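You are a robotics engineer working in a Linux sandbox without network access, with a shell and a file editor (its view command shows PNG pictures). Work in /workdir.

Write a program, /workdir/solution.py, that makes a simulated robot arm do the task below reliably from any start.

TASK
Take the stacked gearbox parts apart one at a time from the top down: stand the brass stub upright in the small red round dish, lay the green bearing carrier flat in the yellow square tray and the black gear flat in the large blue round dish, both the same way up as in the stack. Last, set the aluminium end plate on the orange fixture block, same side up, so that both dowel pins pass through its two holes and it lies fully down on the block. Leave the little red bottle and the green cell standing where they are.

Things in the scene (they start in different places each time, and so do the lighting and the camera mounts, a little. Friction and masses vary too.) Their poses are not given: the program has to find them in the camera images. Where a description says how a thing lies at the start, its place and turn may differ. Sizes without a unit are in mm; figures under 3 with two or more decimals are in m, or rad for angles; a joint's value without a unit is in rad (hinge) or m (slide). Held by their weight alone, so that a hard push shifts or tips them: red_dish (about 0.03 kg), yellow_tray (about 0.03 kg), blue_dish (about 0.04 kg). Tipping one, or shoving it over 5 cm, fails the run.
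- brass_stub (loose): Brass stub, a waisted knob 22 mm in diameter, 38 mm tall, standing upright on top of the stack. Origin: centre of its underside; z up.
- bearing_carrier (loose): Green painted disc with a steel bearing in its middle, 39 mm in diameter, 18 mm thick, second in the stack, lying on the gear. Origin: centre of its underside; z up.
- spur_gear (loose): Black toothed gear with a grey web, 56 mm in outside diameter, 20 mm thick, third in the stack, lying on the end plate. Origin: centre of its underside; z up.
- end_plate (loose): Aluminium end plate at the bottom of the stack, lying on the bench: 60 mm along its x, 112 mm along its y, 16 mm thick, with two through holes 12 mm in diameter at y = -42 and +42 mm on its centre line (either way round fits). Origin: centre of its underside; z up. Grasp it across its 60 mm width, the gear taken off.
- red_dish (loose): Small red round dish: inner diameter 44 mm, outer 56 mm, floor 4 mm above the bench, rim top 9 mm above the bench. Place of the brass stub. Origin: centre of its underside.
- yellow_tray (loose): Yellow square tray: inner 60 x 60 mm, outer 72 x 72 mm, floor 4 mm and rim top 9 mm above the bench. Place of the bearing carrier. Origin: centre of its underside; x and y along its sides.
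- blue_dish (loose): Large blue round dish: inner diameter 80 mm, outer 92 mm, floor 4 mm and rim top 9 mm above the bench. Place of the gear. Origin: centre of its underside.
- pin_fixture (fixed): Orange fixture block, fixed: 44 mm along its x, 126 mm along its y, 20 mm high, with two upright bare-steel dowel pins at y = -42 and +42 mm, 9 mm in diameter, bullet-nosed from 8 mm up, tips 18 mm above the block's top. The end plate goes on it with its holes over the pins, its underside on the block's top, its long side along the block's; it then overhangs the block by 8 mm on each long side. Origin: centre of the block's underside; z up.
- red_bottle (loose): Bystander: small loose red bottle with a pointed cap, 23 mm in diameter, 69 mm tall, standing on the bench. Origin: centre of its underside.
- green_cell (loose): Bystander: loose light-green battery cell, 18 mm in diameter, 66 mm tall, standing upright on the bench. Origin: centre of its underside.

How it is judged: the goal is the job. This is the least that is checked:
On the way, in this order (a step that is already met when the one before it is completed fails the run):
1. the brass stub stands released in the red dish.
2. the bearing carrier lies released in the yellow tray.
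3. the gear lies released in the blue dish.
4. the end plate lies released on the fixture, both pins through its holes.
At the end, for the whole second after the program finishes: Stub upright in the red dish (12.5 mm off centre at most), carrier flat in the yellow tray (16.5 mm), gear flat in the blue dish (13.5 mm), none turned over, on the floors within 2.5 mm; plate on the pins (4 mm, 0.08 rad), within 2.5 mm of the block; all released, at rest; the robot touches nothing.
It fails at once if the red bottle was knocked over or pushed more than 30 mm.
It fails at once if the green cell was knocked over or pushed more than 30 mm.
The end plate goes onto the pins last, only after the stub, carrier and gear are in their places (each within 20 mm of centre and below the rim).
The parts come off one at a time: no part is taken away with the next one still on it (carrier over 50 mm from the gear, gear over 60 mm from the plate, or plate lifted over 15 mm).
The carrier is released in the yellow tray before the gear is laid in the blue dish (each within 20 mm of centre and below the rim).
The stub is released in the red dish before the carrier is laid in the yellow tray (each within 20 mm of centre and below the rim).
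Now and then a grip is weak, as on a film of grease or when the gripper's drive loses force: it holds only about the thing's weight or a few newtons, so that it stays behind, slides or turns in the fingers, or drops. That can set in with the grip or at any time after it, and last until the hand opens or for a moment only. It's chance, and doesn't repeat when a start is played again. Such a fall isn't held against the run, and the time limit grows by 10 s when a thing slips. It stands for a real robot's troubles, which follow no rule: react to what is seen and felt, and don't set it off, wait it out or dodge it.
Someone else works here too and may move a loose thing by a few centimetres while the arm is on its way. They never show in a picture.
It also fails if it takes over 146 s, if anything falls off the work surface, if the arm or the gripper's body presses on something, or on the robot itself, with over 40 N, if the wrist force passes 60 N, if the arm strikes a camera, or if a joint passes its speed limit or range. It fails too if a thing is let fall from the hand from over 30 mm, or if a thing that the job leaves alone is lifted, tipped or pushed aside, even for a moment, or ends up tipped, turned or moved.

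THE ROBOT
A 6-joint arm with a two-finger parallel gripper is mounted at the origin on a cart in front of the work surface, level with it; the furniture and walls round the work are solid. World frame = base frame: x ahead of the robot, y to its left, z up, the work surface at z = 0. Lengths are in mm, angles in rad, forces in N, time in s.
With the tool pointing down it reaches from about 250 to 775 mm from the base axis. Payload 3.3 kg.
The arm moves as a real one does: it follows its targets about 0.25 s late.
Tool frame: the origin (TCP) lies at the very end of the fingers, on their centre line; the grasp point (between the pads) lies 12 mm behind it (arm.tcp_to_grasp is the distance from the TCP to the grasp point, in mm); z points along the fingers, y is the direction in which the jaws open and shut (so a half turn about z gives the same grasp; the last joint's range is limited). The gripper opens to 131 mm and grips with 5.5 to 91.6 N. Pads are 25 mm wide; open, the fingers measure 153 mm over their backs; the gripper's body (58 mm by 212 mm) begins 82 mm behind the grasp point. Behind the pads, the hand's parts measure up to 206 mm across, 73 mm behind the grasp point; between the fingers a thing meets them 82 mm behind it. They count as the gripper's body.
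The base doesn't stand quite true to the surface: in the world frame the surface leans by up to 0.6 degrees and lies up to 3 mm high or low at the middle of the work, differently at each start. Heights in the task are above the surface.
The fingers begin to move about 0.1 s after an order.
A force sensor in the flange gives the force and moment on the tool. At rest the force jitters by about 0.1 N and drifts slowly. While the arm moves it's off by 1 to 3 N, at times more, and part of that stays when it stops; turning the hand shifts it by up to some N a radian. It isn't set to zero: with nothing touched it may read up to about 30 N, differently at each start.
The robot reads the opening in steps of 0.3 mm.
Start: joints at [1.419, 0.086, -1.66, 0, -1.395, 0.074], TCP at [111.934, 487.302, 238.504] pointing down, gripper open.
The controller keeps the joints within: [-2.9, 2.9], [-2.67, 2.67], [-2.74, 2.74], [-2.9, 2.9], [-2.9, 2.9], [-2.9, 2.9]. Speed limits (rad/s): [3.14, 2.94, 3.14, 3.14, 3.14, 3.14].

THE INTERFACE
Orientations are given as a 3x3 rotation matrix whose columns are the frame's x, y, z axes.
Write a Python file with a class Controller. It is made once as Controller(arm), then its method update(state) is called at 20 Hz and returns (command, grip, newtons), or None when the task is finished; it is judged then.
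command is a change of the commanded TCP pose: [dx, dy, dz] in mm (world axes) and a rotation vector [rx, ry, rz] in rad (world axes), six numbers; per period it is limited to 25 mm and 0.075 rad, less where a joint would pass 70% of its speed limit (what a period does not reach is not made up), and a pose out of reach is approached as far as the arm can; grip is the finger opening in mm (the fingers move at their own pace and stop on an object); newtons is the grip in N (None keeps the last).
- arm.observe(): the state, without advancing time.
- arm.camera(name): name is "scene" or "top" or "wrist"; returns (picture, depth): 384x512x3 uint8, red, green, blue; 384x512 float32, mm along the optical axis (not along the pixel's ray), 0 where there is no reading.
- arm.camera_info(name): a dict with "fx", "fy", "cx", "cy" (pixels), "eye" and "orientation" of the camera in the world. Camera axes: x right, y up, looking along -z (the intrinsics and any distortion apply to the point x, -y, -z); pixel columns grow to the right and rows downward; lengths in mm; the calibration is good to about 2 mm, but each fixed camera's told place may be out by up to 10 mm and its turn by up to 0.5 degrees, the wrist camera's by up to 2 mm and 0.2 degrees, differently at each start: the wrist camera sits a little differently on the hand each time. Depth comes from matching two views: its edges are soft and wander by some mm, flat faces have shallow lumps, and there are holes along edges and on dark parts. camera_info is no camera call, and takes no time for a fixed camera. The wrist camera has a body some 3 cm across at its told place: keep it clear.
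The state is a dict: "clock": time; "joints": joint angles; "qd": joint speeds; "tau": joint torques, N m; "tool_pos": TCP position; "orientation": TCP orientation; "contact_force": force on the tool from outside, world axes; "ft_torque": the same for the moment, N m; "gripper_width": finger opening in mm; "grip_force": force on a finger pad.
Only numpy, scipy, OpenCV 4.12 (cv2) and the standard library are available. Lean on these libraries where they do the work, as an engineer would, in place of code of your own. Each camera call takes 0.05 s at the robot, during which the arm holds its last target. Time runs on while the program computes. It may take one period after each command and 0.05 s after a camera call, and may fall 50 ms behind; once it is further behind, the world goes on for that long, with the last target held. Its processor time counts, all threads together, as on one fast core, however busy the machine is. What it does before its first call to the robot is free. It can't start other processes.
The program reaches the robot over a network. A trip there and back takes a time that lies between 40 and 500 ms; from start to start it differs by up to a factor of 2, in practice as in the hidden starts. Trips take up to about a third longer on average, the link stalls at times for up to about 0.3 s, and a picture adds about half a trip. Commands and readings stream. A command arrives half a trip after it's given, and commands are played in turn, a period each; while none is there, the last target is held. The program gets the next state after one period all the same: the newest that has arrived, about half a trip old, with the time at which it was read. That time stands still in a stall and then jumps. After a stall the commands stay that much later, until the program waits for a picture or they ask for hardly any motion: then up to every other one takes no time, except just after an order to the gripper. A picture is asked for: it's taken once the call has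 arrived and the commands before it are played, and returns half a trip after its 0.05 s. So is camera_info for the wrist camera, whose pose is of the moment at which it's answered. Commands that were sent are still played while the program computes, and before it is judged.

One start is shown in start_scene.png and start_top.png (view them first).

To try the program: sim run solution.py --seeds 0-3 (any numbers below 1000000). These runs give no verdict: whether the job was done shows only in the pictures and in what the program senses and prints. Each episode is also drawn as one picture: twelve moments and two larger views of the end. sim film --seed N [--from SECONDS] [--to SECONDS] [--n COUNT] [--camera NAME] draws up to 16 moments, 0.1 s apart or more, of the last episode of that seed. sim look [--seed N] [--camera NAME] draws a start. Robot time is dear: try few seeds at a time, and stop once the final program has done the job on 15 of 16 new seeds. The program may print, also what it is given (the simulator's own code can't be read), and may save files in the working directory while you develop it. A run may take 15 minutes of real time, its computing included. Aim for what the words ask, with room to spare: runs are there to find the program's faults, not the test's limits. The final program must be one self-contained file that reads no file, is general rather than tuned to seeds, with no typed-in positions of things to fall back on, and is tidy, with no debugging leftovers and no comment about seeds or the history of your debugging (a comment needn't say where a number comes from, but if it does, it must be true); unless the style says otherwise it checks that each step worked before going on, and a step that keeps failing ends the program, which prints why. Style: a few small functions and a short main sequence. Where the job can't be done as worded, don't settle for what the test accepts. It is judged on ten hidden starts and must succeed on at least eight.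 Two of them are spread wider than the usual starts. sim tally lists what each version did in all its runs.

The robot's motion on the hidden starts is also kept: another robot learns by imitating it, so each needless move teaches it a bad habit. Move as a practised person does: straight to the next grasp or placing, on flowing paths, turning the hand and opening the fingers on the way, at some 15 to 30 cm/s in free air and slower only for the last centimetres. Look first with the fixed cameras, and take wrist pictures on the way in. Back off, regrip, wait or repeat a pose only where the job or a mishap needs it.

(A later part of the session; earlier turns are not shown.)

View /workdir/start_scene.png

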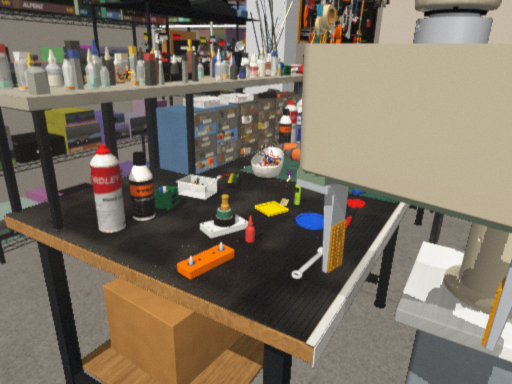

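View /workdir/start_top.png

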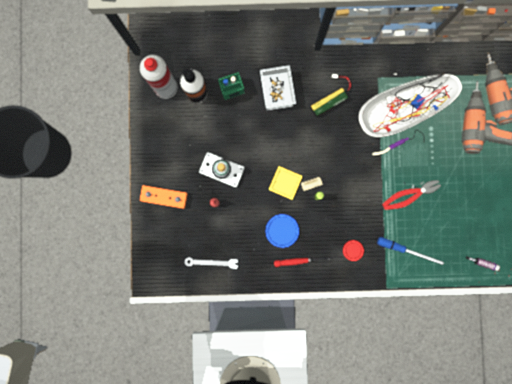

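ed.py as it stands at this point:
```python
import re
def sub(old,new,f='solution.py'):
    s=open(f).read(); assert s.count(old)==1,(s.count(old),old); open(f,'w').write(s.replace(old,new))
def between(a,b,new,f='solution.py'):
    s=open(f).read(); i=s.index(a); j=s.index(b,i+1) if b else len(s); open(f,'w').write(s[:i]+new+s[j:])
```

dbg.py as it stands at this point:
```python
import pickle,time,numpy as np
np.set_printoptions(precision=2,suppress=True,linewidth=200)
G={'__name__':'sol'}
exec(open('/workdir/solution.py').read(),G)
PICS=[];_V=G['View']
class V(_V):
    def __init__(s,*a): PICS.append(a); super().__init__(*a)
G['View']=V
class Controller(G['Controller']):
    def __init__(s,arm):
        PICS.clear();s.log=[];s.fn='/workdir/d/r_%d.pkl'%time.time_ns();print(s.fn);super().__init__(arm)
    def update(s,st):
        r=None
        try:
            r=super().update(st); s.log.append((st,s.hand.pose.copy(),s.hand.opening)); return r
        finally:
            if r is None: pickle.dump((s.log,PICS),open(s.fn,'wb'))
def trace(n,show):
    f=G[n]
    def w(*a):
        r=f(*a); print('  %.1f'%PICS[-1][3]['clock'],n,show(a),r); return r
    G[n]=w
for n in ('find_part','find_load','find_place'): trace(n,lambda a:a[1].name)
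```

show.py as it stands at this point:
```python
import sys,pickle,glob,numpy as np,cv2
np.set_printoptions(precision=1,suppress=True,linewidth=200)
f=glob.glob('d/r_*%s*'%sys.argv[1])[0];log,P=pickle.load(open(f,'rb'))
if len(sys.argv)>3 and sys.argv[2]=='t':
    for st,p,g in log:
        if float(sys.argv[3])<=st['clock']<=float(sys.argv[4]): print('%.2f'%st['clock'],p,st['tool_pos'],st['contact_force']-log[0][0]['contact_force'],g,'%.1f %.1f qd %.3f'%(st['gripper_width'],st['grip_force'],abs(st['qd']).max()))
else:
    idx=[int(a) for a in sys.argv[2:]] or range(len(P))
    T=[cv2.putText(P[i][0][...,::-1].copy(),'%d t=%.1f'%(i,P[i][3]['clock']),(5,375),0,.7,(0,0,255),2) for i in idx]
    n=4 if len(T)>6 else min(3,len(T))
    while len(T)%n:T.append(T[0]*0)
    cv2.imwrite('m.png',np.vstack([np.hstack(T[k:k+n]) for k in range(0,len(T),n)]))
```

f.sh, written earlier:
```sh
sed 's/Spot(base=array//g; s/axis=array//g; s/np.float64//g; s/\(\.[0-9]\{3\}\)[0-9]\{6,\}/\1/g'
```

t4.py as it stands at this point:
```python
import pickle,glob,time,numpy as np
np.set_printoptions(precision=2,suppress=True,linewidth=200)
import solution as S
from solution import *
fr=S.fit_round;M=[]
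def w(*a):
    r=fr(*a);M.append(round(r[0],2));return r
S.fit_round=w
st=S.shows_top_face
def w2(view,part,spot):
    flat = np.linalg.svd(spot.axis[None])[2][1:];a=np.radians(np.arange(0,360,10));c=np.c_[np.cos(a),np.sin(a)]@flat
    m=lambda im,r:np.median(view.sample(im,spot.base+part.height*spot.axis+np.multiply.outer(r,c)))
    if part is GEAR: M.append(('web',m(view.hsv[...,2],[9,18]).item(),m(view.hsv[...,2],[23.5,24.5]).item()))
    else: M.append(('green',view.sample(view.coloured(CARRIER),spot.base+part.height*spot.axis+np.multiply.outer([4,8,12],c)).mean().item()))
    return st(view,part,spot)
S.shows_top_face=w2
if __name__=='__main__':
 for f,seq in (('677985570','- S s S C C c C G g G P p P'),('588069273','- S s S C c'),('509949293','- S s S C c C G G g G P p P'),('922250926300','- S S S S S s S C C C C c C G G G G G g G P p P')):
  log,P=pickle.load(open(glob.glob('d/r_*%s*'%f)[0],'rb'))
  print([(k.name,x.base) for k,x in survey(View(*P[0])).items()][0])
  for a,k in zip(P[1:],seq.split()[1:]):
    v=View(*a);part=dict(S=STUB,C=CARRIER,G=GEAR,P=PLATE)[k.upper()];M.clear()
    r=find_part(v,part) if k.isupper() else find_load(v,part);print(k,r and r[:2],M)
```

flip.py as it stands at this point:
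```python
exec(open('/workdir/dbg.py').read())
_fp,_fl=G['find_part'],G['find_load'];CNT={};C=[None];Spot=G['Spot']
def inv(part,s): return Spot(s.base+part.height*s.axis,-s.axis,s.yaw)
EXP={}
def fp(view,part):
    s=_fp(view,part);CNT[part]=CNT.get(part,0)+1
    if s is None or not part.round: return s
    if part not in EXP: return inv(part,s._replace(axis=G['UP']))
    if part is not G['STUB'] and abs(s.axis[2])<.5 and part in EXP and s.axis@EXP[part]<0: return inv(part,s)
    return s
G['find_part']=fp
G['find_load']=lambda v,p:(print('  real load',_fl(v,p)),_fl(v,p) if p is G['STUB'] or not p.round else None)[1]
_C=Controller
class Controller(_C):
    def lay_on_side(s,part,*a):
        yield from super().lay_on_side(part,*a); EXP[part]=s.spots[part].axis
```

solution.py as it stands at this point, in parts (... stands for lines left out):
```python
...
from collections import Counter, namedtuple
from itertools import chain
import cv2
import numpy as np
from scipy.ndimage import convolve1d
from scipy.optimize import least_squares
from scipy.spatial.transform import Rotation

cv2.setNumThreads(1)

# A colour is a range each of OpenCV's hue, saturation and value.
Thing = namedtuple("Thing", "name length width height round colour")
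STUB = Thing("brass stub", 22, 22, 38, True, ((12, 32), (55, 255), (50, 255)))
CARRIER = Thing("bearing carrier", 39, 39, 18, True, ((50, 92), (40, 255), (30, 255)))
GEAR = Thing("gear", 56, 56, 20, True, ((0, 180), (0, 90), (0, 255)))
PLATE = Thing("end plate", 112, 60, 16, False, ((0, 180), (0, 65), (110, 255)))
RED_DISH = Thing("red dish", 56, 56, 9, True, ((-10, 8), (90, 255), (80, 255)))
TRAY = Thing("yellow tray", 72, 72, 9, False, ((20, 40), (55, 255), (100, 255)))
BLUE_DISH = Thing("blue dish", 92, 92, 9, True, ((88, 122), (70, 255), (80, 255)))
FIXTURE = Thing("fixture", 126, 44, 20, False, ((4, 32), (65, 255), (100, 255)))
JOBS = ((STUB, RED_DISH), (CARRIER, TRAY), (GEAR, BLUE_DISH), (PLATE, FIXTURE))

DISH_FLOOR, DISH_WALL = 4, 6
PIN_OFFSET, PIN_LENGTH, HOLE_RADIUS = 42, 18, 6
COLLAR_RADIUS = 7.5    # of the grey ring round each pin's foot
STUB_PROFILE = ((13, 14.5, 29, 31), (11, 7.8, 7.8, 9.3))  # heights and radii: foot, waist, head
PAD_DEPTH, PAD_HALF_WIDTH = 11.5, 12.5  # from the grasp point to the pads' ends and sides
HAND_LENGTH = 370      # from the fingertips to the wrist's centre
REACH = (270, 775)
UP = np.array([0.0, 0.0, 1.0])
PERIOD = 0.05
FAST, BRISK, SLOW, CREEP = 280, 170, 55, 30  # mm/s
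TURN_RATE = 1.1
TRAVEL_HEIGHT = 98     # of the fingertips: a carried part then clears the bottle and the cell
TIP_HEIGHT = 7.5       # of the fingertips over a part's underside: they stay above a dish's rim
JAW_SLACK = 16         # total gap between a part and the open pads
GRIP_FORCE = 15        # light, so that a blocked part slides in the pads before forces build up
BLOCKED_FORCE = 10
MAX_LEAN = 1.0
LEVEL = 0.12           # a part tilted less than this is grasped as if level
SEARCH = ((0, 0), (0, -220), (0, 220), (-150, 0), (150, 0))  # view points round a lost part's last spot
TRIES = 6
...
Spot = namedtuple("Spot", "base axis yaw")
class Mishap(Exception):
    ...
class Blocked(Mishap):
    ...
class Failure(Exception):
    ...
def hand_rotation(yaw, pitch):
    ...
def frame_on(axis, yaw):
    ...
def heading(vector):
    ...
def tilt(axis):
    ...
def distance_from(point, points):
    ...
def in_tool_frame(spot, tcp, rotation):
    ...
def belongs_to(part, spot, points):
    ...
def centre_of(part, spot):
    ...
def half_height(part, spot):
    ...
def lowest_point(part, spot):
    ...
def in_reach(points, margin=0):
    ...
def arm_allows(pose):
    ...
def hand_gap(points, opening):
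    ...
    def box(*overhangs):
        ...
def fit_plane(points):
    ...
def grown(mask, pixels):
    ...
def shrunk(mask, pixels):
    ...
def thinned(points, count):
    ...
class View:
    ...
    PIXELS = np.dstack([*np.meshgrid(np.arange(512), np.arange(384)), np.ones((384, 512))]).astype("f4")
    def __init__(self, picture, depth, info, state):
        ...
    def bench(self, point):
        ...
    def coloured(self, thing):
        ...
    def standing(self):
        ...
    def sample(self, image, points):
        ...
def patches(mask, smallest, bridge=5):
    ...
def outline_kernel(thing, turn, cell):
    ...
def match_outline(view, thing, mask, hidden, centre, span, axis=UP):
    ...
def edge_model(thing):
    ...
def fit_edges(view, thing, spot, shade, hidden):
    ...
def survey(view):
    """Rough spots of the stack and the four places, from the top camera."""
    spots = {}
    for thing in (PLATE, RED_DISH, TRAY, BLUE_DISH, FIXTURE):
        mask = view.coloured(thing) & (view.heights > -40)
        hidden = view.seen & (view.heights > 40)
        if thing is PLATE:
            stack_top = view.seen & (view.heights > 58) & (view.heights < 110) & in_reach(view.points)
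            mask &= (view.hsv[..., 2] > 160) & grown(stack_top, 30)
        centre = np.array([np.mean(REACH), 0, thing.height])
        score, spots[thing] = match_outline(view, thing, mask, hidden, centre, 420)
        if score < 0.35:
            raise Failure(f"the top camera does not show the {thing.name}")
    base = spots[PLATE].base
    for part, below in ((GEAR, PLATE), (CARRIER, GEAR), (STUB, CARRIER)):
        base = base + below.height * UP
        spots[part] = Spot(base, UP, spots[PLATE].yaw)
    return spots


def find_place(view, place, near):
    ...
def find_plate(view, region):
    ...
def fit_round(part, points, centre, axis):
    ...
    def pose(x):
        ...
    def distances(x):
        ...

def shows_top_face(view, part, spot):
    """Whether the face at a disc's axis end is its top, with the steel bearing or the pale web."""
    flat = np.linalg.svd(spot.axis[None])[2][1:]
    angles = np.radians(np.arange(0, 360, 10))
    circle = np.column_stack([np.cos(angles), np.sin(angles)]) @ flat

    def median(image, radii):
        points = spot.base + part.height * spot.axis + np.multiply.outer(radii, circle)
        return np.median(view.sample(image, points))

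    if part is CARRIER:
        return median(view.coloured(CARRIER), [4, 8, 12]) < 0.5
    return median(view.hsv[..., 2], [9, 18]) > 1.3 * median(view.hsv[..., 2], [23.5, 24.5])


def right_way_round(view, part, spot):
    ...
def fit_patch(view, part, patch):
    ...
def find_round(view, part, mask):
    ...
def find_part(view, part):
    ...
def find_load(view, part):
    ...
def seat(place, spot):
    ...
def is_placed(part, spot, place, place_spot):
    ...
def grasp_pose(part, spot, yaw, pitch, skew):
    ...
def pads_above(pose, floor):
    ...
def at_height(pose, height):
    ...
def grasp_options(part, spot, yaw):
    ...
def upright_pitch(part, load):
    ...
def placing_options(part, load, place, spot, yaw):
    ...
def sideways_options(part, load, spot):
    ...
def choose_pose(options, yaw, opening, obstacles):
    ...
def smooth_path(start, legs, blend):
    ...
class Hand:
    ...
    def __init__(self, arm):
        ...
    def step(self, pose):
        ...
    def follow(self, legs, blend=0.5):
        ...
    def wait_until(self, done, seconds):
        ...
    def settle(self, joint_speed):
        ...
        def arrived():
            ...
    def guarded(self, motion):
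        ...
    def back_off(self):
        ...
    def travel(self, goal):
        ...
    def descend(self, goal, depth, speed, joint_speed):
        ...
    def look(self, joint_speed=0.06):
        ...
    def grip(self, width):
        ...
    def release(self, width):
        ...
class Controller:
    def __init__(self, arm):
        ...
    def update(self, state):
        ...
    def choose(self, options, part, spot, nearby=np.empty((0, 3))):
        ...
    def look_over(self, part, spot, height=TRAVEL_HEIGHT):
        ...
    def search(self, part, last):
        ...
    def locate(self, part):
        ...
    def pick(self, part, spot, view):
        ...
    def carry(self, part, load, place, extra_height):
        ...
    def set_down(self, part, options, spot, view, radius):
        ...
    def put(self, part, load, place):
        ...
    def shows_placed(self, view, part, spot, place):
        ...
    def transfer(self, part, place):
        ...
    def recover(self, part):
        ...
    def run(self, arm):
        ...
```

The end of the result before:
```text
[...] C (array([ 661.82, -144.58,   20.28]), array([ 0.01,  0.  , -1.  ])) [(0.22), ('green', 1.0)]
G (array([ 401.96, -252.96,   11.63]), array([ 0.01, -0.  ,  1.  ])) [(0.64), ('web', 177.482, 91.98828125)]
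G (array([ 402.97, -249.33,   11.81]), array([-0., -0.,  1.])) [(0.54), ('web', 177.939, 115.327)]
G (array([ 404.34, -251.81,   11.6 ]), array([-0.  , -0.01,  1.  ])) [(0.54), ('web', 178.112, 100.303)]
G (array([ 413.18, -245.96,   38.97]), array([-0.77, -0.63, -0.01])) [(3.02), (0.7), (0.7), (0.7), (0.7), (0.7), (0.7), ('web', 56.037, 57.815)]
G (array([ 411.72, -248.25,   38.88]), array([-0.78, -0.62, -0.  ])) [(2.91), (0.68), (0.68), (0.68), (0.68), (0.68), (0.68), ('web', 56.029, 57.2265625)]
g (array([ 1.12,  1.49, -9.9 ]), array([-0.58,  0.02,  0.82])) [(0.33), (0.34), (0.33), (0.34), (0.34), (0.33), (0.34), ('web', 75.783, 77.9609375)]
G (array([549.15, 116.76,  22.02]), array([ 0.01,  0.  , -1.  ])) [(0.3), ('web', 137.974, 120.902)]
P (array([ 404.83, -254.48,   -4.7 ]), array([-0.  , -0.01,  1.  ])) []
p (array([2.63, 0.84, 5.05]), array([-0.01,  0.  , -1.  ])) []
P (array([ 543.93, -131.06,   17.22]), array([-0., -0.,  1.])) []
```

```bash
cd /workdir; python3 - <<'E'
from ed import *
sub('''    def median(image, radii):
        points = spot.base + part.height * spot.axis + np.multiply.outer(radii, circle)
        return np.median(view.sample(image, points))
''','''    def rings(image, radii):
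        return view.sample(image, spot.base + part.height * spot.axis + np.multiply.outer(radii, circle))
''')
sub('''        return median(view.coloured(CARRIER), [4, 8, 12]) < 0.5
    return median(view.hsv[..., 2], [9, 18]) > 1.3 * median(view.hsv[..., 2], [23.5, 24.5])''','''        return rings(view.coloured(CARRIER), [4, 8, 12]).mean() < 0.5
    value = view.hsv[..., 2]
    return np.median(rings(value, [9, 18])) > 1.35 * np.percentile(rings(value, [23, 24]), 30)''')
sub("m(view.hsv[...,2],[23.5,24.5]).item()","np.percentile(view.sample(view.hsv[...,2],spot.base+part.height*spot.axis+np.multiply.outer([23,24],c)),30).item()",'t4.py')
E
python3 t4.py | grep -o "'web.*" | sh f.sh | tr '\n' ' '; sim run dbg.py --seeds 4-9 | sh f.sh
```

```text
'web', 144.770, 51.472)] 'web', 144.541, 48.759)] 'web', 137.0234375, 47.136)] 'web', 196.99609375, 55.708)] 'web', 196.781, 53.045)] 'web', 238.020, 46.481)] 'web', 239.758, 64.735)] 'web', 177.482, 81.46484375)] 'web', 177.939, 84.023)] 'web', 178.112, 88.435)] 'web', 56.037, 56.617)] 'web', 56.029, 56.446)] 'web', 75.783, 74.662)] 'web', 137.974, 116.728)] seed 4: ran (36.31 s, 0.42 s of it while the program computed)
  peaks (forces smoothed over 0.04 s; joint_speed as a share of its limit): {'wrist_N': 8.74, 'joint_speed': 0.28}
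  printed:
    /workdir/d/r_1799218329462969206.pkl
      3.8 find_part brass stub ([584.81, -46.79,  54.42]), ([ 0.02, -0.03,  1.  ]), yaw=0.0)
      7.7 find_place red dish ([401.  , 228.  ,   0.77]), ([0., 0., 1.]), yaw=(0.0))
      7.7 find_load brass stub ([-0.45,  1.06,  8.61]), ([ 0.03,  0.02, -1.  ]), yaw=(-0.051))
      9.4 find_part brass stub ([401.59, 228.35,   5.39]), ([ 0.02, -0.03,  1.  ]), yaw=0.0)
      9.4 find_place red dish ([402.5 , 228.  ,   1.17]), ([0., 0., 1.]), yaw=(0.0))
      12.0 find_part bearing carrier ([587.05, -47.2 ,  37.14]), ([0.01, 0.  , 1.  ]), yaw=0.0)
      15.6 find_place yellow tray ([ 447.5 , -309.  ,    1.59]), ([0., 0., 1.]), yaw=(0.0))
      15.6 find_load bearing carrier ([-1.31,  1.82,  9.  ]), ([ 0.01, -0.  , -1.  ]), yaw=(-0.053))
      17.3 find_part bearing carrier ([ 448.08, -309.97,    6.76]), ([ 0.  , -0.01,  1.  ]), yaw=0.0)
      17.3 find_place yellow tray ([ 449.  , -307.5 ,    1.96]), ([0., 0., 1.]), yaw=(0.0))
      19.7 find_part gear ([584.46, -48.31,  16.7 ]), ([ 0.01, -0.  ,  1.  ]), yaw=0.0)
      23.2 find_place blue dish ([591.5 , 159.  ,  -0.23]), ([0., 0., 1.]), yaw=(0.0))
      23.2 find_load gear ([-0.4 ,  1.2 ,  8.53]), ([ 0.01,  0.  , -1.  ]), yaw=(-0.051))
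      24.9 find_part gear ([591.22, 160.87,   4.95]), ([0.01, 0.  , 1.  ]), yaw=0.0)
      24.9 find_place blue dish ([593. , 157.5,   0.2]), ([0., 0., 1.]), yaw=(0.0))
      27.1 find_part end plate ([585.31, -49.  ,   0.5 ]), ([0.01, 0.  , 1.  ]), yaw=(0.062))
      31.6 find_place fixture ([ 598.44, -260.65,    0.55]), ([0., 0., 1.]), yaw=(1.684))
      31.6 find_load end plate ([0.4 , 0.94, 5.73]), ([ 0.01,  0.  , -1.  ]), yaw=(3.146))
      33.8 find_part end plate ([ 598.52, -260.62,   21.34]), ([0.01, 0.  , 1.  ]), yaw=(1.683))
    All four parts are in place.
seed 5: ran (35.49 s, 0.84 s of it while the program computed)
  peaks (forces smoothed over 0.04 s; joint_speed as a share of its limit): {'wrist_N': 8.24, 'joint_speed': 0.27}
  printed:
    /workdir/d/r_1799218329034790314.pkl
      4.0 find_part brass stub ([613.05, -78.93,  51.89]), ([-0.01,  0.01,  1.  ]), yaw=0.0)
      7.2 find_place red dish ([678.5 ,  90.  ,  -0.73]), ([0., 0., 1.]), yaw=(0.0))
      7.2 find_load brass stub ([0.53, 0.86, 8.83]), ([-0.  ,  0.03, -1.  ]), yaw=(-2.352))
      9.0 find_part brass stub ([678.7 ,  90.36,   3.57]), ([-0.01,  0.01,  1.  ]), yaw=0.0)
      9.0 find_place red dish ([677.  ,  88.5 ,  -0.64]), ([0., 0., 1.]), yaw=(0.0))
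      11.0 find_part bearing carrier ([612.1 , -76.97,  34.61]), ([0.01, 0.01, 1.  ]), yaw=0.0)
      14.9 find_place yellow tray ([432.5 , 258.  ,   0.94]), ([0., 0., 1.]), yaw=(1.308))
      14.9 find_load bearing carrier ([0.47, 2.18, 8.92]), ([-0., -0., -1.]), yaw=(-1.831))
      16.5 find_part bearing carrier ([431.22, 258.23,   5.71]), ([-0.  , -0.01,  1.  ]), yaw=0.0)
      16.5 find_place yellow tray ([432.5 , 258.  ,   0.92]), ([0., 0., 1.]), yaw=(1.308))
      19.2 find_part gear ([613.7 , -77.26,  14.43]), ([ 0.01, -0.01,  1.  ]), yaw=0.0)
      22.8 find_place blue dish ([428.  ,   0.  ,  -1.64]), ([0., 0., 1.]), yaw=(0.0))
      22.8 find_load gear ([2.52, 2.55, 8.82]), ([-0., -0., -1.]), yaw=(-1.831))
      24.6 find_part gear ([428.69,   1.37,   3.26]), ([ 0., -0.,  1.]), yaw=0.0)
      24.6 find_place blue dish ([428. ,   0. ,  -1.4]), ([0., 0., 1.]), yaw=(0.0))
      26.8 find_part end plate ([610.77, -73.63,  -2.17]), ([ 0.  , -0.01,  1.  ]), yaw=(1.865))
      30.8 find_place fixture ([ 491.19, -283.19,   -3.58]), ([0., 0., 1.]), yaw=(1.129))
      30.8 find_load end plate ([1.45, 1.34, 5.7 ]), ([-0.01,  0.  , -1.  ]), yaw=(0.001))
      33.0 find_part end plate ([ 491.47, -282.19,   16.55]), ([ 0.  , -0.01,  1.  ]), yaw=(1.127))
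    All four parts are in place.
seed 6: ran (37.38 s, 0.92 s of it while the program computed)
  peaks (forces smoothed over 0.04 s; joint_speed as a share of its limit): {'wrist_N': 9.4, 'joint_speed': 0.31}
  printed:
    /workdir/d/r_1799218328985720169.pkl
      4.4 find_part brass stub ([ 667.54, -122.86,   56.35]), ([0.02, 0.01, 1.  ]), yaw=0.0)
      7.9 find_place red dish ([ 521.  , -259.5 ,    3.28]), ([0., 0., 1.]), yaw=(0.0))
      7.9 find_load brass stub ([0.43, 1.48, 8.3 ]), ([ 0.01,  0.01, -1.  ]), yaw=(-1.414))
      9.9 find_part brass stub ([ 520.55, -259.61,    7.8 ]), ([0.01, 0.02, 1.  ]), yaw=0.0)
      9.9 find_place red dish ([ 521.  , -258.  ,    3.51]), ([0., 0., 1.]), yaw=(0.0))
      12.1 find_part bearing carrier ([ 668.12, -122.78,   39.22]), ([0.01, 0.01, 1.  ]), yaw=0.0)
      15.8 find_place yellow tray ([705.5 , 127.5 ,   2.36]), ([0., 0., 1.]), yaw=(0.366))
      15.8 find_load bearing carrier ([-0.52,  1.43,  8.72]), ([ 0.01,  0.01, -1.  ]), yaw=(-0.889))
      17.6 find_part bearing carrier ([705.18, 127.75,   7.74]), ([0.01, 0.  , 1.  ]), yaw=0.0)
      17.6 find_place yellow tray ([705.5 , 127.5 ,   2.84]), ([0., 0., 1.]), yaw=(0.314))
      20.2 find_part gear ([ 665.09, -124.26,   19.22]), ([0.01, 0.  , 1.  ]), yaw=0.0)
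      23.9 find_place blue dish ([434.  , -52.5 ,   4.12]), ([0., 0., 1.]), yaw=(0.0))
      23.9 find_load gear ([1.2 , 0.92, 8.95]), ([ 0.  ,  0.01, -1.  ]), yaw=(-1.413))
      25.7 find_part gear ([432.88, -52.68,   9.17]), ([0.01, 0.  , 1.  ]), yaw=0.0)
      25.7 find_place blue dish ([435.5 , -52.5 ,   4.39]), ([0., 0., 1.]), yaw=(0.0))
      28.2 find_part end plate ([ 664.53, -122.73,    2.32]), ([0.01, 0.  , 1.  ]), yaw=(1.405))
      32.6 find_place fixture ([462.38, 183.3 ,   4.63]), ([0., 0., 1.]), yaw=(1.508))
      32.6 find_load end plate ([1.14, 1.27, 5.27]), ([ 0.  ,  0.01, -1.  ]), yaw=(0.002))
      34.9 find_part end plate ([462.41, 183.58,  25.05]), ([0.01, 0.  , 1.  ]), yaw=(1.507))
    All four parts are in place.
seed 7: ran (36.68 s, 0.57 s of it while the program computed)
  peaks (forces smoothed over 0.04 s; joint_speed as a share of its limit): {'wrist_N': 8.93, 'joint_speed': 0.31}
  printed:
    /workdir/d/r_1799218329480811533.pkl
      3.3 find_part brass stub ([509.92,  91.31,  55.72]), ([0.02, 0.03, 1.  ]), yaw=0.0)
      6.9 find_place red dish ([ 692.  , -132.  ,   -0.01]), ([0., 0., 1.]), yaw=(0.0))
      6.9 find_load brass stub ([-1.08, -0.44,  8.26]), ([ 0.01,  0.03, -1.  ]), yaw=(-0.367))
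      8.7 find_part brass stub ([ 692.02, -132.6 ,    5.3 ]), ([0.03, 0.02, 1.  ]), yaw=0.0)
      8.7 find_place red dish ([ 692.  , -130.5 ,    0.92]), ([0., 0., 1.]), yaw=(0.0))
      11.2 find_part bearing carrier ([508.04,  94.61,  38.39]), ([ 0.01, -0.  ,  1.  ]), yaw=0.0)
      14.3 find_place yellow tray ([635.  , 163.5 ,   2.27]), ([0., 0., 1.]), yaw=(1.361))
      14.3 find_load bearing carrier ([0.63, 0.5 , 8.49]), ([-0.,  0., -1.]), yaw=(-0.366))
      16.1 find_part bearing carrier ([635.24, 164.46,   8.04]), ([-0.  , -0.01,  1.  ]), yaw=0.0)
      16.1 find_place yellow tray ([635.  , 163.5 ,   3.12]), ([0., 0., 1.]), yaw=(1.308))
      18.1 find_part gear ([505.67,  90.33,  17.71]), ([ 0.01, -0.01,  1.  ]), yaw=0.0)
      21.8 find_place blue dish ([ 467.  , -166.5 ,   -1.01]), ([0., 0., 1.]), yaw=(0.0))
      21.8 find_load gear ([1.74, 0.82, 8.1 ]), ([ 0.  ,  0.01, -1.  ]), yaw=(-0.367))
      23.6 find_part gear ([ 466.62, -165.82,    4.36]), ([-0.  , -0.01,  1.  ]), yaw=0.0)
      23.6 find_place blue dish ([ 467.  , -165.  ,   -0.38]), ([0., 0., 1.]), yaw=(0.0))
      26.0 find_part end plate ([509.48,  95.19,   1.72]), ([-0., -0.,  1.]), yaw=(0.387))
      30.6 find_place fixture ([572.08, -19.84,   0.84]), ([0., 0., 1.]), yaw=(2.062))
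      30.6 find_load end plate None
      32.8 find_part end plate None
    The end plate: it does not lie properly on the fixture.
      34.2 find_part end plate ([571.08, -19.12,  22.5 ]), ([-0.  , -0.01,  1.  ]), yaw=(2.065))
    All four parts are in place.
seed 8: ran (37.34 s, 0.21 s of it while the program computed)
  peaks (forces smoothed over 0.04 s; joint_speed as a share of its limit): {'wrist_N': 8.61, 'joint_speed': 0.37}; upsets: ['red_dish was moved 16 mm at 7.2 s']
  printed:
    /workdir/d/r_1799218380469873389.pkl
      4.3 find_part brass stub ([ 640.56, -124.83,   52.57]), ([ 0.04, -0.01,  1.  ]), yaw=0.0)
      8.2 find_place red dish ([ 365.  , -298.5 ,   -0.74]), ([0., 0., 1.]), yaw=(0.0))
      8.2 find_load brass stub ([-0.81,  0.  ,  8.24]), ([ 0.02,  0.02, -1.  ]), yaw=(-0.315))
      10.0 find_part brass stub ([ 364.79, -298.05,    4.38]), ([0.04, 0.  , 1.  ]), yaw=0.0)
      10.0 find_place red dish ([ 366.5 , -297.  ,    0.02]), ([0., 0., 1.]), yaw=(0.0))
      12.7 find_part bearing carrier ([ 641.67, -125.32,   35.02]), ([0.01, 0.02, 1.  ]), yaw=0.0)
      16.0 find_place yellow tray ([650.  ,  94.5 ,  -1.92]), ([0., 0., 1.]), yaw=(1.308))
      16.0 find_load bearing carrier ([-0.68,  0.43,  8.36]), ([ 0.01, -0.  , -1.  ]), yaw=(-0.313))
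      17.8 find_part bearing carrier ([650.11,  95.86,   3.64]), ([0.01, 0.01, 1.  ]), yaw=0.0)
      17.8 find_place yellow tray ([650.  ,  94.5 ,  -1.35]), ([0., 0., 1.]), yaw=(1.308))
      20.0 find_part gear ([ 639.65, -128.85,   15.15]), ([0.01, 0.01, 1.  ]), yaw=0.0)
      23.8 find_place blue dish ([468.5 , 102.  ,  -1.53]), ([0., 0., 1.]), yaw=(0.0))
      23.8 find_load gear ([1.6 , 0.18, 8.52]), ([ 0.01,  0.  , -1.  ]), yaw=(-0.313))
      25.6 find_part gear ([468.88, 100.74,   4.  ]), ([ 0.01, -0.  ,  1.  ]), yaw=0.0)
      25.6 find_place blue dish ([470.  , 102.  ,  -0.74]), ([0., 0., 1.]), yaw=(0.0))
      28.2 find_part end plate ([ 642.95, -127.66,   -1.61]), ([0.01, 0.01, 1.  ]), yaw=(0.317))
      32.7 find_place fixture ([ 454.07, -107.15,   -1.03]), ([0., 0., 1.]), yaw=(1.716))
      32.7 find_load end plate ([0.65, 0.26, 5.26]), ([ 0.01, -0.  , -1.  ]), yaw=(0.000))
      34.9 find_part end plate ([ 454.07, -106.56,   19.95]), ([0., 0., 1.]), yaw=(1.716))
    All four parts are in place.
seed 9: ran (37.25 s, 0.26 s of it while the program computed)
  peaks (forces smoothed over 0.04 s; joint_speed as a share of its limit): {'wrist_N': 9.58, 'joint_speed': 0.21}; upsets: ['red_dish was moved 22 mm at 5.4 s']
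  printed:
    /workdir/d/r_1799218380686200374.pkl
      2.8 find_part brass stub ([418.89, 231.5 ,  53.53]), ([0.01, 0.04, 1.  ]), yaw=0.0)
      6.5 find_place red dish ([623.  , 105.  ,  -1.58]), ([0., 0., 1.]), yaw=(0.0))
      6.5 find_load brass stub ([-1.67,  0.33,  8.37]), ([ 0.02,  0.04, -1.  ]), yaw=(0.051))
      8.3 find_part brass stub ([623.13, 103.88,   3.09]), ([0.03, 0.02, 1.  ]), yaw=0.0)
      8.3 find_place red dish ([621.5 , 108.  ,  -1.18]), ([0., 0., 1.]), yaw=(0.0))
      10.7 find_part bearing carrier ([415.91, 234.81,  36.07]), ([0.  , 0.02, 1.  ]), yaw=0.0)
      15.1 find_place yellow tray ([ 527.  , -276.  ,    0.68]), ([0., 0., 1.]), yaw=(1.099))
      15.1 find_load bearing carrier ([1.35, 1.84, 8.48]), ([ 0.01, -0.02, -1.  ]), yaw=(0.051))
      16.9 find_part bearing carrier ([ 529.54, -275.06,    5.66]), ([0.01, 0.  , 1.  ]), yaw=0.0)
      16.9 find_place yellow tray ([ 527.  , -274.5 ,    0.83]), ([0., 0., 1.]), yaw=(1.099))
      20.3 find_part gear ([415.61, 233.95,  16.09]), ([0.01, 0.  , 1.  ]), yaw=0.0)
      23.9 find_place blue dish ([512.  ,  37.5 ,  -0.21]), ([0., 0., 1.]), yaw=(0.0))
      23.9 find_load gear ([0.36, 1.66, 8.62]), ([ 0.01, -0.01, -1.  ]), yaw=(0.051))
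      25.7 find_part gear ([511.52,  38.18,   4.38]), ([0.  , 0.01, 1.  ]), yaw=0.0)
      25.7 find_place blue dish ([510.5 ,  40.5 ,  -0.17]), ([0., 0., 1.]), yaw=(0.0))
      27.9 find_part end plate ([419.04, 231.86,  -0.82]), ([0.01, 0.01, 1.  ]), yaw=(-0.024))
      32.6 find_place fixture ([ 653.77, -101.8 ,   -0.48]), ([0., 0., 1.]), yaw=(1.812))
      32.6 find_load end plate ([0.56, 1.81, 5.15]), ([ 0.01, -0.01, -1.  ]), yaw=(3.142))
      34.8 find_part end plate ([ 653.82, -101.85,   19.67]), ([0.01, 0.01, 1.  ]), yaw=(1.812))
    All four parts are in place.
seed 4 drawn, picture: /workdir/pics/film_18_4.png
seed 5 drawn, picture: /workdir/pics/film_18_5.png
seed 6 drawn, picture: /workdir/pics/film_18_6.png
seed 7 drawn, picture: /workdir/pics/film_18_7.png
seed 8 drawn, picture: /workdir/pics/film_18_8.png
seed 9 drawn, picture: /workdir/pics/film_18_9.png
6 run
```

```bash
cd /workdir; python3 show.py 480811533 10 11 12; cat > t5.py <<'E'
from t4 import *
log,P=pickle.load(open(glob.glob('d/r_*480811533*')[0],'rb'))
mo=S.match_outline
def w3(*a):
    r=mo(*a);print('match',r);return r
S.match_outline=w3
for i in (10,11,12):
    v=View(*P[i]);print(v.hsv[100:300:30,265]);print(find_load(v,PLATE),find_part(v,PLATE))
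E
python3 t5.py | sh f.sh
```

View /workdir/m.png

```text
[[ 15  22  46]
 [ 25   8 193]
 [ 21  10 171]
 [ 17  10 171]
 [ 21  10 177]
 [ 26   8 233]
 [ 17  30  60]]
match (np.float32(0.88293743), ([510.61,  96.17,   1.72]), ([-0., -0.,  1.]), yaw=(0.366)))
None ([509.48,  95.19,   1.72]), ([-0., -0.,  1.]), yaw=(0.387))
[[135   5  99]
 [ 10 179 127]
 [ 11  28 174]
 [ 18   5 244]
 [ 30  10 100]
 [ 23  10 101]
 [  0   3  99]]
match (np.float32(0.12257881), ([ 609.46, -126.53,   93.53]), ([-0.01,  0.  ,  1.  ]), yaw=(0.471)))
match (np.float32(0.12291422), ([ 609.56, -126.34,   93.59]), ([-0.01,  0.  ,  1.  ]), yaw=(0.471)))
None None
[[ 15  38  54]
 [ 16 160 246]
 [ 11  12 171]
 [ 15   4 247]
 [ 23  10 107]
 [ 23   9 108]
 [ 30   7 105]]
match (np.float32(0.14085847), ([600.88, -32.98,  21.68]), ([-0.  , -0.01,  1.  ]), yaw=(1.047)))
match (np.float32(0.13562231), ([601.58, -32.48,  21.66]), ([-0.  , -0.01,  1.  ]), yaw=(1.099)))
None None
```

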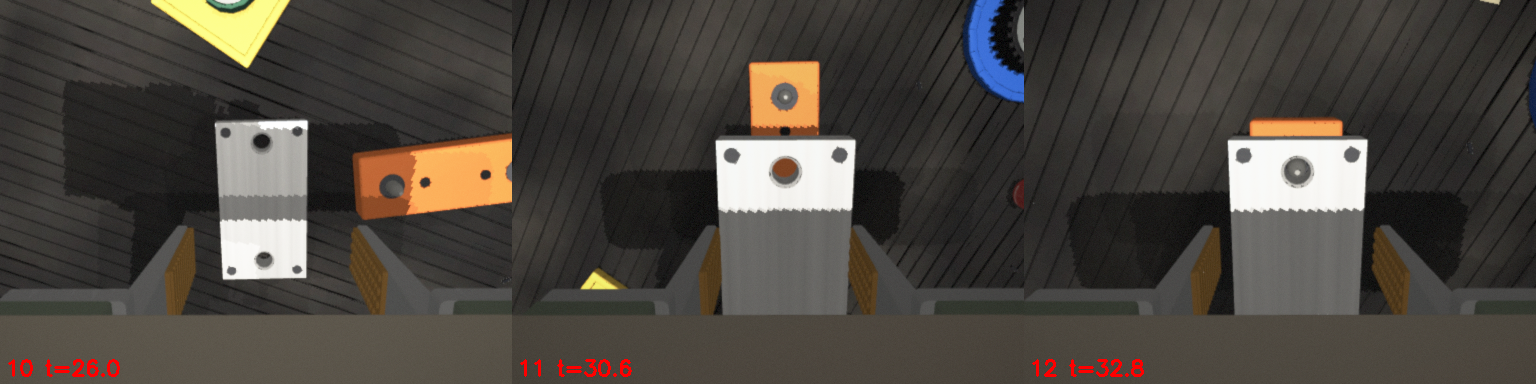

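```bash
cd /workdir; python3 - <<'E'
from ed import *
sub("(0, 65), (110, 255)","(0, 65), (50, 255)")
sub("(90, 255), (80, 255)","(90, 255), (50, 255)")
sub("(55, 255), (100, 255)","(55, 255), (50, 255)")
sub("(70, 255), (80, 255)","(70, 255), (50, 255)")
sub("(65, 255), (100, 255)","(65, 255), (50, 255)")
sub('''        mask = view.coloured(thing) & (view.heights > -40)
''','''        mask = view.coloured(thing) & (view.heights > -40) & (view.hsv[..., 2] > (150 if thing is PLATE else 100))
''')
sub("mask &= (view.hsv[..., 2] > 160) & grown(stack_top, 30)","mask &= grown(stack_top, 30)")
E
python3 t5.py | sh f.sh | grep -v '^ *\['
cat > drop.py <<'E'
exec(open('/workdir/dbg.py').read())
_C=Controller
class Controller(_C):
    def __init__(s,arm):
        super().__init__(arm); s.rng=np.random.default_rng(); s.done=set(); s.n=0; s.when=None; s.open=0; s.part=None
    def transfer(s,part,place):
        s.part=part; return super().transfer(part,place)
    def update(s,st):
        r=super().update(st)
        if r is None: return r
        h=s.hand
        if h.holding and s.part not in s.done:
            if s.when is None: s.when=s.rng.integers(14,62); s.n=0
            s.n+=1
            if s.n>=s.when:
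                s.done.add(s.part); s.when=None; s.open=4; print('  DROP',s.part.name,round(st['clock'],1),st['tool_pos'])
        elif not h.holding: s.when=None
        if s.open:
            s.open-=1; return r[0],s.part.width+1.5,r[2]
        return r
E
sim run drop.py --seeds 10-12 | sh f.sh | grep -v find_place
```

```text
match (np.float32(0.90104115), ([509.38,  96.39,   1.72]), ([-0.  , -0.01,  1.  ]), yaw=(0.366)))
None ([509.47,  95.19,   1.71]), ([-0.  , -0.01,  1.  ]), yaw=(0.387))
match (np.float32(0.56331885), ([561.39,   7.8 ,  93.09]), ([-0.01, -0.  ,  1.  ]), yaw=(2.042)))
match (np.float32(0.5638998), ([560.9 ,   7.31,  93.07]), ([-0.01, -0.  ,  1.  ]), yaw=(2.042)))
([-0.39,  0.32,  5.39]), ([-0.,  0., -1.]), yaw=(3.145)) ([560.97,   7.75,  93.07]), ([-0.01, -0.  ,  1.  ]), yaw=(2.046))
match (np.float32(0.6372654), ([571.83, -20.77,  21.74]), ([-0.  , -0.01,  1.  ]), yaw=(2.094)))
match (np.float32(0.63575333), ([571.16, -20.4 ,  21.72]), ([-0.  , -0.01,  1.  ]), yaw=(2.094)))
([-0.22,  0.36,  5.31]), ([ 0.01,  0.01, -1.  ]), yaw=(3.145)) ([571.9 , -19.71,  21.72]), ([-0.  , -0.01,  1.  ]), yaw=(2.066))
seed 10: stopped at 74.75 s: the force at the wrist passed 60 N (74.75 s, 1.02 s of it while the program computed)
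  peaks (forces smoothed over 0.04 s; joint_speed as a share of its limit): {'wrist_N': 62.36, 'joint_speed': 0.36}
  printed:
    /workdir/d/r_1799218493770137896.pkl
      4.1 find_part brass stub ([ 412.99, -196.28,   54.46]), ([0.05, 0.01, 1.  ]), yaw=0.0)
      DROP brass stub 7.0 [ 534.28 -150.08  113.53]
    The brass stub: it slipped out of the fingers.
      9.0 find_part brass stub ([ 648.2 , -132.83,   10.32]), ([ 0.84, -0.54, -0.01]), yaw=0.0)
      12.1 find_part brass stub ([ 650.  , -132.77,   10.  ]), ([ 0.82, -0.57, -0.04]), yaw=0.0)
    The brass stub: it had to be laid on its side for a second grasp.
      19.3 find_part brass stub ([ 671.95, -126.35,   11.99]), ([-0.18, -0.98, -0.03]), yaw=0.0)
      20.5 find_part brass stub ([ 672.61, -125.03,    9.76]), ([-0.2 , -0.98, -0.03]), yaw=0.0)
      27.0 find_load brass stub ([-6.39, -0.17, 13.55]), ([ 0.59, -0.03, -0.81]), yaw=(1.248))
      30.6 find_part brass stub ([697.  , -84.82,   4.04]), ([-0.  ,  0.02,  1.  ]), yaw=0.0)
      33.2 find_part bearing carrier ([ 411.55, -195.4 ,   36.79]), ([ 0.01, -0.01,  1.  ]), yaw=0.0)
      DROP bearing carrier 35.1 [ 407.76 -193.66   53.89]
    The bearing carrier: it slipped out of the fingers.
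      37.4 find_part bearing carrier ([ 493.14, -192.78,   20.56]), ([ 0.16,  0.99, -0.01]), yaw=0.0)
      38.9 find_part bearing carrier ([ 493.65, -192.99,   19.99]), ([ 0.12,  0.99, -0.  ]), yaw=0.0)
      45.7 find_load bearing carrier ([12.68,  2.31,  8.75]), ([-0.53, -0.23, -0.82]), yaw=(1.426))
      49.2 find_part bearing carrier ([509.46, 177.65,   6.6 ]), ([-0.01, -0.  ,  1.  ]), yaw=0.0)
      52.0 find_part gear ([ 411.59, -194.14,   16.63]), ([ 0.01, -0.  ,  1.  ]), yaw=0.0)
      DROP gear 55.0 [503.98 -58.61 101.07]
    The gear: it slipped out of the fingers.
      57.2 find_part gear ([574.99,   2.85,   1.09]), ([ 0., -0.,  1.]), yaw=0.0)
      61.7 find_load gear ([-4.16,  0.28,  9.14]), ([ 0., -0., -1.]), yaw=(1.937))
      63.5 find_part gear ([636.21, 138.89,   5.01]), ([ 0.01, -0.  ,  1.  ]), yaw=0.0)
      66.5 find_part end plate ([ 411.47, -193.65,    0.64]), ([ 0.01, -0.  ,  1.  ]), yaw=(1.201))
      DROP end plate 70.2 [450.03  38.95  98.72]
      70.6 find_load end plate ([-0.82, -0.18, 15.61]), ([-0.  , -0.01, -1.  ]), yaw=(3.143))
    The end plate: it slipped out of the fingers.
      72.4 find_part end plate ([519.71,  56.49,   0.96]), ([ 0.01, -0.  ,  1.  ]), yaw=(1.950))
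      73.8 find_part end plate ([521.24,  55.46,   1.33]), ([ 0., -0.,  1.]), yaw=(1.951))
seed 11: ran (63.44 s, 0.81 s of it while the program computed)
  peaks (forces smoothed over 0.04 s; joint_speed as a share of its limit): {'wrist_N': 12.52, 'joint_speed': 0.37}
  printed:
    /workdir/d/r_1799218493704962406.pkl
      4.0 find_part brass stub ([ 510.26, -136.74,   50.94]), ([-0.02,  0.  ,  1.  ]), yaw=0.0)
      7.1 find_load brass stub ([0.61, 2.01, 8.83]), ([ 0.02, -0.  , -1.  ]), yaw=(-1.099))
      8.8 find_part brass stub ([615.43, -45.94,   1.02]), ([0.01, 0.02, 1.  ]), yaw=0.0)
      10.9 find_part bearing carrier ([ 508.06, -135.49,   33.23]), ([0.01, 0.01, 1.  ]), yaw=0.0)
      DROP bearing carrier 12.9 [ 508.2  -134.83   60.36]
    The bearing carrier: it slipped out of the fingers.
      14.8 find_part bearing carrier None
      16.3 find_part bearing carrier ([ 632.82, -181.68,   18.79]), ([ 0.64, -0.76, -0.  ]), yaw=0.0)
      18.6 find_part bearing carrier ([ 634.3 , -179.06,   16.38]), ([ 0.66, -0.75,  0.01]), yaw=0.0)
      19.4 find_part bearing carrier ([ 633.86, -178.82,   17.07]), ([ 0.63, -0.78,  0.  ]), yaw=0.0)
    The bearing carrier: it had to be laid on its side for a second grasp.
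      26.2 find_part bearing carrier ([ 645.43, -179.93,   18.59]), ([-0.48, -0.88, -0.01]), yaw=0.0)
      32.6 find_load bearing carrier ([11.63,  1.92, 12.99]), ([-0.57, -0.  , -0.82]), yaw=(-1.070))
      35.9 find_part bearing carrier ([ 690.63, -142.07,    3.38]), ([0., 0., 1.]), yaw=0.0)
      38.2 find_part gear ([ 507.41, -137.62,   13.  ]), ([-0.  ,  0.01,  1.  ]), yaw=0.0)
    The gear: it slipped out of the fingers.
      42.0 find_part gear ([ 506.01, -135.87,   12.69]), ([0.  , 0.01, 1.  ]), yaw=0.0)
      DROP gear 44.8 [ 561.23 -223.12  100.76]
      45.3 find_load gear None
    The gear: it slipped out of the fingers.
      46.4 find_part gear ([ 606.12, -264.89,    2.39]), ([-0.  ,  0.01,  1.  ]), yaw=0.0)
      47.9 find_part end plate ([ 506.03, -134.49,   -3.06]), ([-0.  ,  0.01,  1.  ]), yaw=(1.148))
      51.7 find_load end plate ([0.49, 1.62, 5.76]), ([ 0.  , -0.01, -1.  ]), yaw=(0.000))
      DROP end plate 51.8 [480.61  62.87  98.46]
    The end plate: it slipped out of the fingers.
      54.0 find_part end plate ([400.82,  55.12,  -5.36]), ([-0.  ,  0.01,  1.  ]), yaw=(1.758))
      55.4 find_part end plate ([399.71,  55.54,  -3.95]), ([-0.,  0.,  1.]), yaw=(1.756))
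      58.9 find_load end plate ([1.1 , 1.59, 8.91]), ([ 0.01, -0.  , -1.  ]), yaw=(0.002))
      61.0 find_part end plate ([492.92,  94.15,  16.35]), ([-0.01,  0.01,  1.  ]), yaw=(1.621))
    All four parts are in place.
seed 12: ran (76.73 s, 1.74 s of it while the program computed)
  peaks (forces smoothed over 0.04 s; joint_speed as a share of its limit): {'wrist_N': 20.38, 'joint_speed': 0.61}
  printed:
    /workdir/d/r_1799218493636479490.pkl
      3.7 find_part brass stub ([574.77,  98.66,  55.89]), ([-0.  ,  0.01,  1.  ]), yaw=0.0)
      DROP brass stub 5.9 [574.09  89.01  94.36]
    The brass stub: it slipped out of the fingers.
      7.8 find_part brass stub ([602.76,  26.28,  13.96]), ([ 0.99,  0.14, -0.04]), yaw=0.0)
      9.3 find_part brass stub ([602.94,  24.8 ,  13.4 ]), ([ 0.99,  0.12, -0.05]), yaw=0.0)
    The brass stub: it had to be laid on its side for a second grasp.
      16.4 find_part brass stub ([612.56,  43.42,  14.75]), ([ 0.49, -0.87, -0.03]), yaw=0.0)
      17.5 find_part brass stub ([612.18,  44.24,  12.26]), ([ 0.49, -0.87, -0.03]), yaw=0.0)
      23.6 find_load brass stub ([-9.42,  0.82, 12.04]), ([ 0.71, -0.  , -0.7 ]), yaw=(1.057))
      27.4 find_part brass stub ([566.28, -75.26,   7.69]), ([-0.03,  0.03,  1.  ]), yaw=0.0)
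      30.5 find_part bearing carrier ([573.78, 101.68,  38.3 ]), ([-0.  ,  0.01,  1.  ]), yaw=0.0)
      DROP bearing carrier 32.6 [570.16  92.72  78.29]
    The bearing carrier: it slipped out of the fingers.
      34.6 find_part bearing carrier ([552.83,  39.39,   2.89]), ([-0.01,  0.  ,  1.  ]), yaw=0.0)
      40.2 find_load bearing carrier ([-1.67,  1.36,  9.11]), ([ 0.01, -0.01, -1.  ]), yaw=(-1.414))
      42.1 find_part bearing carrier ([ 453.01, -212.6 ,    7.38]), ([-0.01,  0.  ,  1.  ]), yaw=0.0)
      44.9 find_part gear ([574.6 , 100.22,  17.63]), ([-0.  ,  0.01,  1.  ]), yaw=0.0)
      DROP gear 47.7 [652.42 -12.18 102.15]
      48.2 find_load gear None
    The gear: it slipped out of the fingers.
      49.3 find_part gear ([695.49, -91.25,  11.33]), ([ 0.15, -0.22,  0.96]), yaw=0.0)
      50.6 find_part gear ([695.33, -91.76,  11.94]), ([ 0.13, -0.23,  0.96]), yaw=0.0)
    The gear: it slipped out of the fingers.
      54.5 find_part gear ([695.01, -97.68,  10.08]), ([ 0.11, -0.2 ,  0.97]), yaw=0.0)
      57.7 find_load gear ([ 0.36, -1.77,  8.83]), ([ 0.  ,  0.19, -0.98]), yaw=(-0.216))
      59.3 find_part gear ([670.06, -45.08,   7.81]), ([-0.  ,  0.01,  1.  ]), yaw=0.0)
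      61.4 find_part end plate ([576.19, 103.67,   1.71]), ([-0.01,  0.  ,  1.  ]), yaw=(0.408))
      DROP end plate 65.5 [ 538.44 -268.1   100.98]
      66.1 find_load end plate None
    The end plate: it slipped out of the fingers.
      67.2 find_part end plate ([ 537.62, -266.61,   36.32]), ([-0.04,  0.22,  0.97]), yaw=(1.214))
      70.8 find_load end plate ([1.03, 1.92, 6.27]), ([ 0.  , -0.12, -0.99]), yaw=(-0.020))
      74.2 find_part end plate ([ 546.8 , -250.16,   23.73]), ([0.  , 0.01, 1.  ]), yaw=(1.260))
    All four parts are in place.
seed 10 drawn, picture: /workdir/pics/film_21_10.png
seed 11 drawn, picture: /workdir/pics/film_21_11.png
seed 12 drawn, picture: /workdir/pics/film_21_12.png
3 run
```

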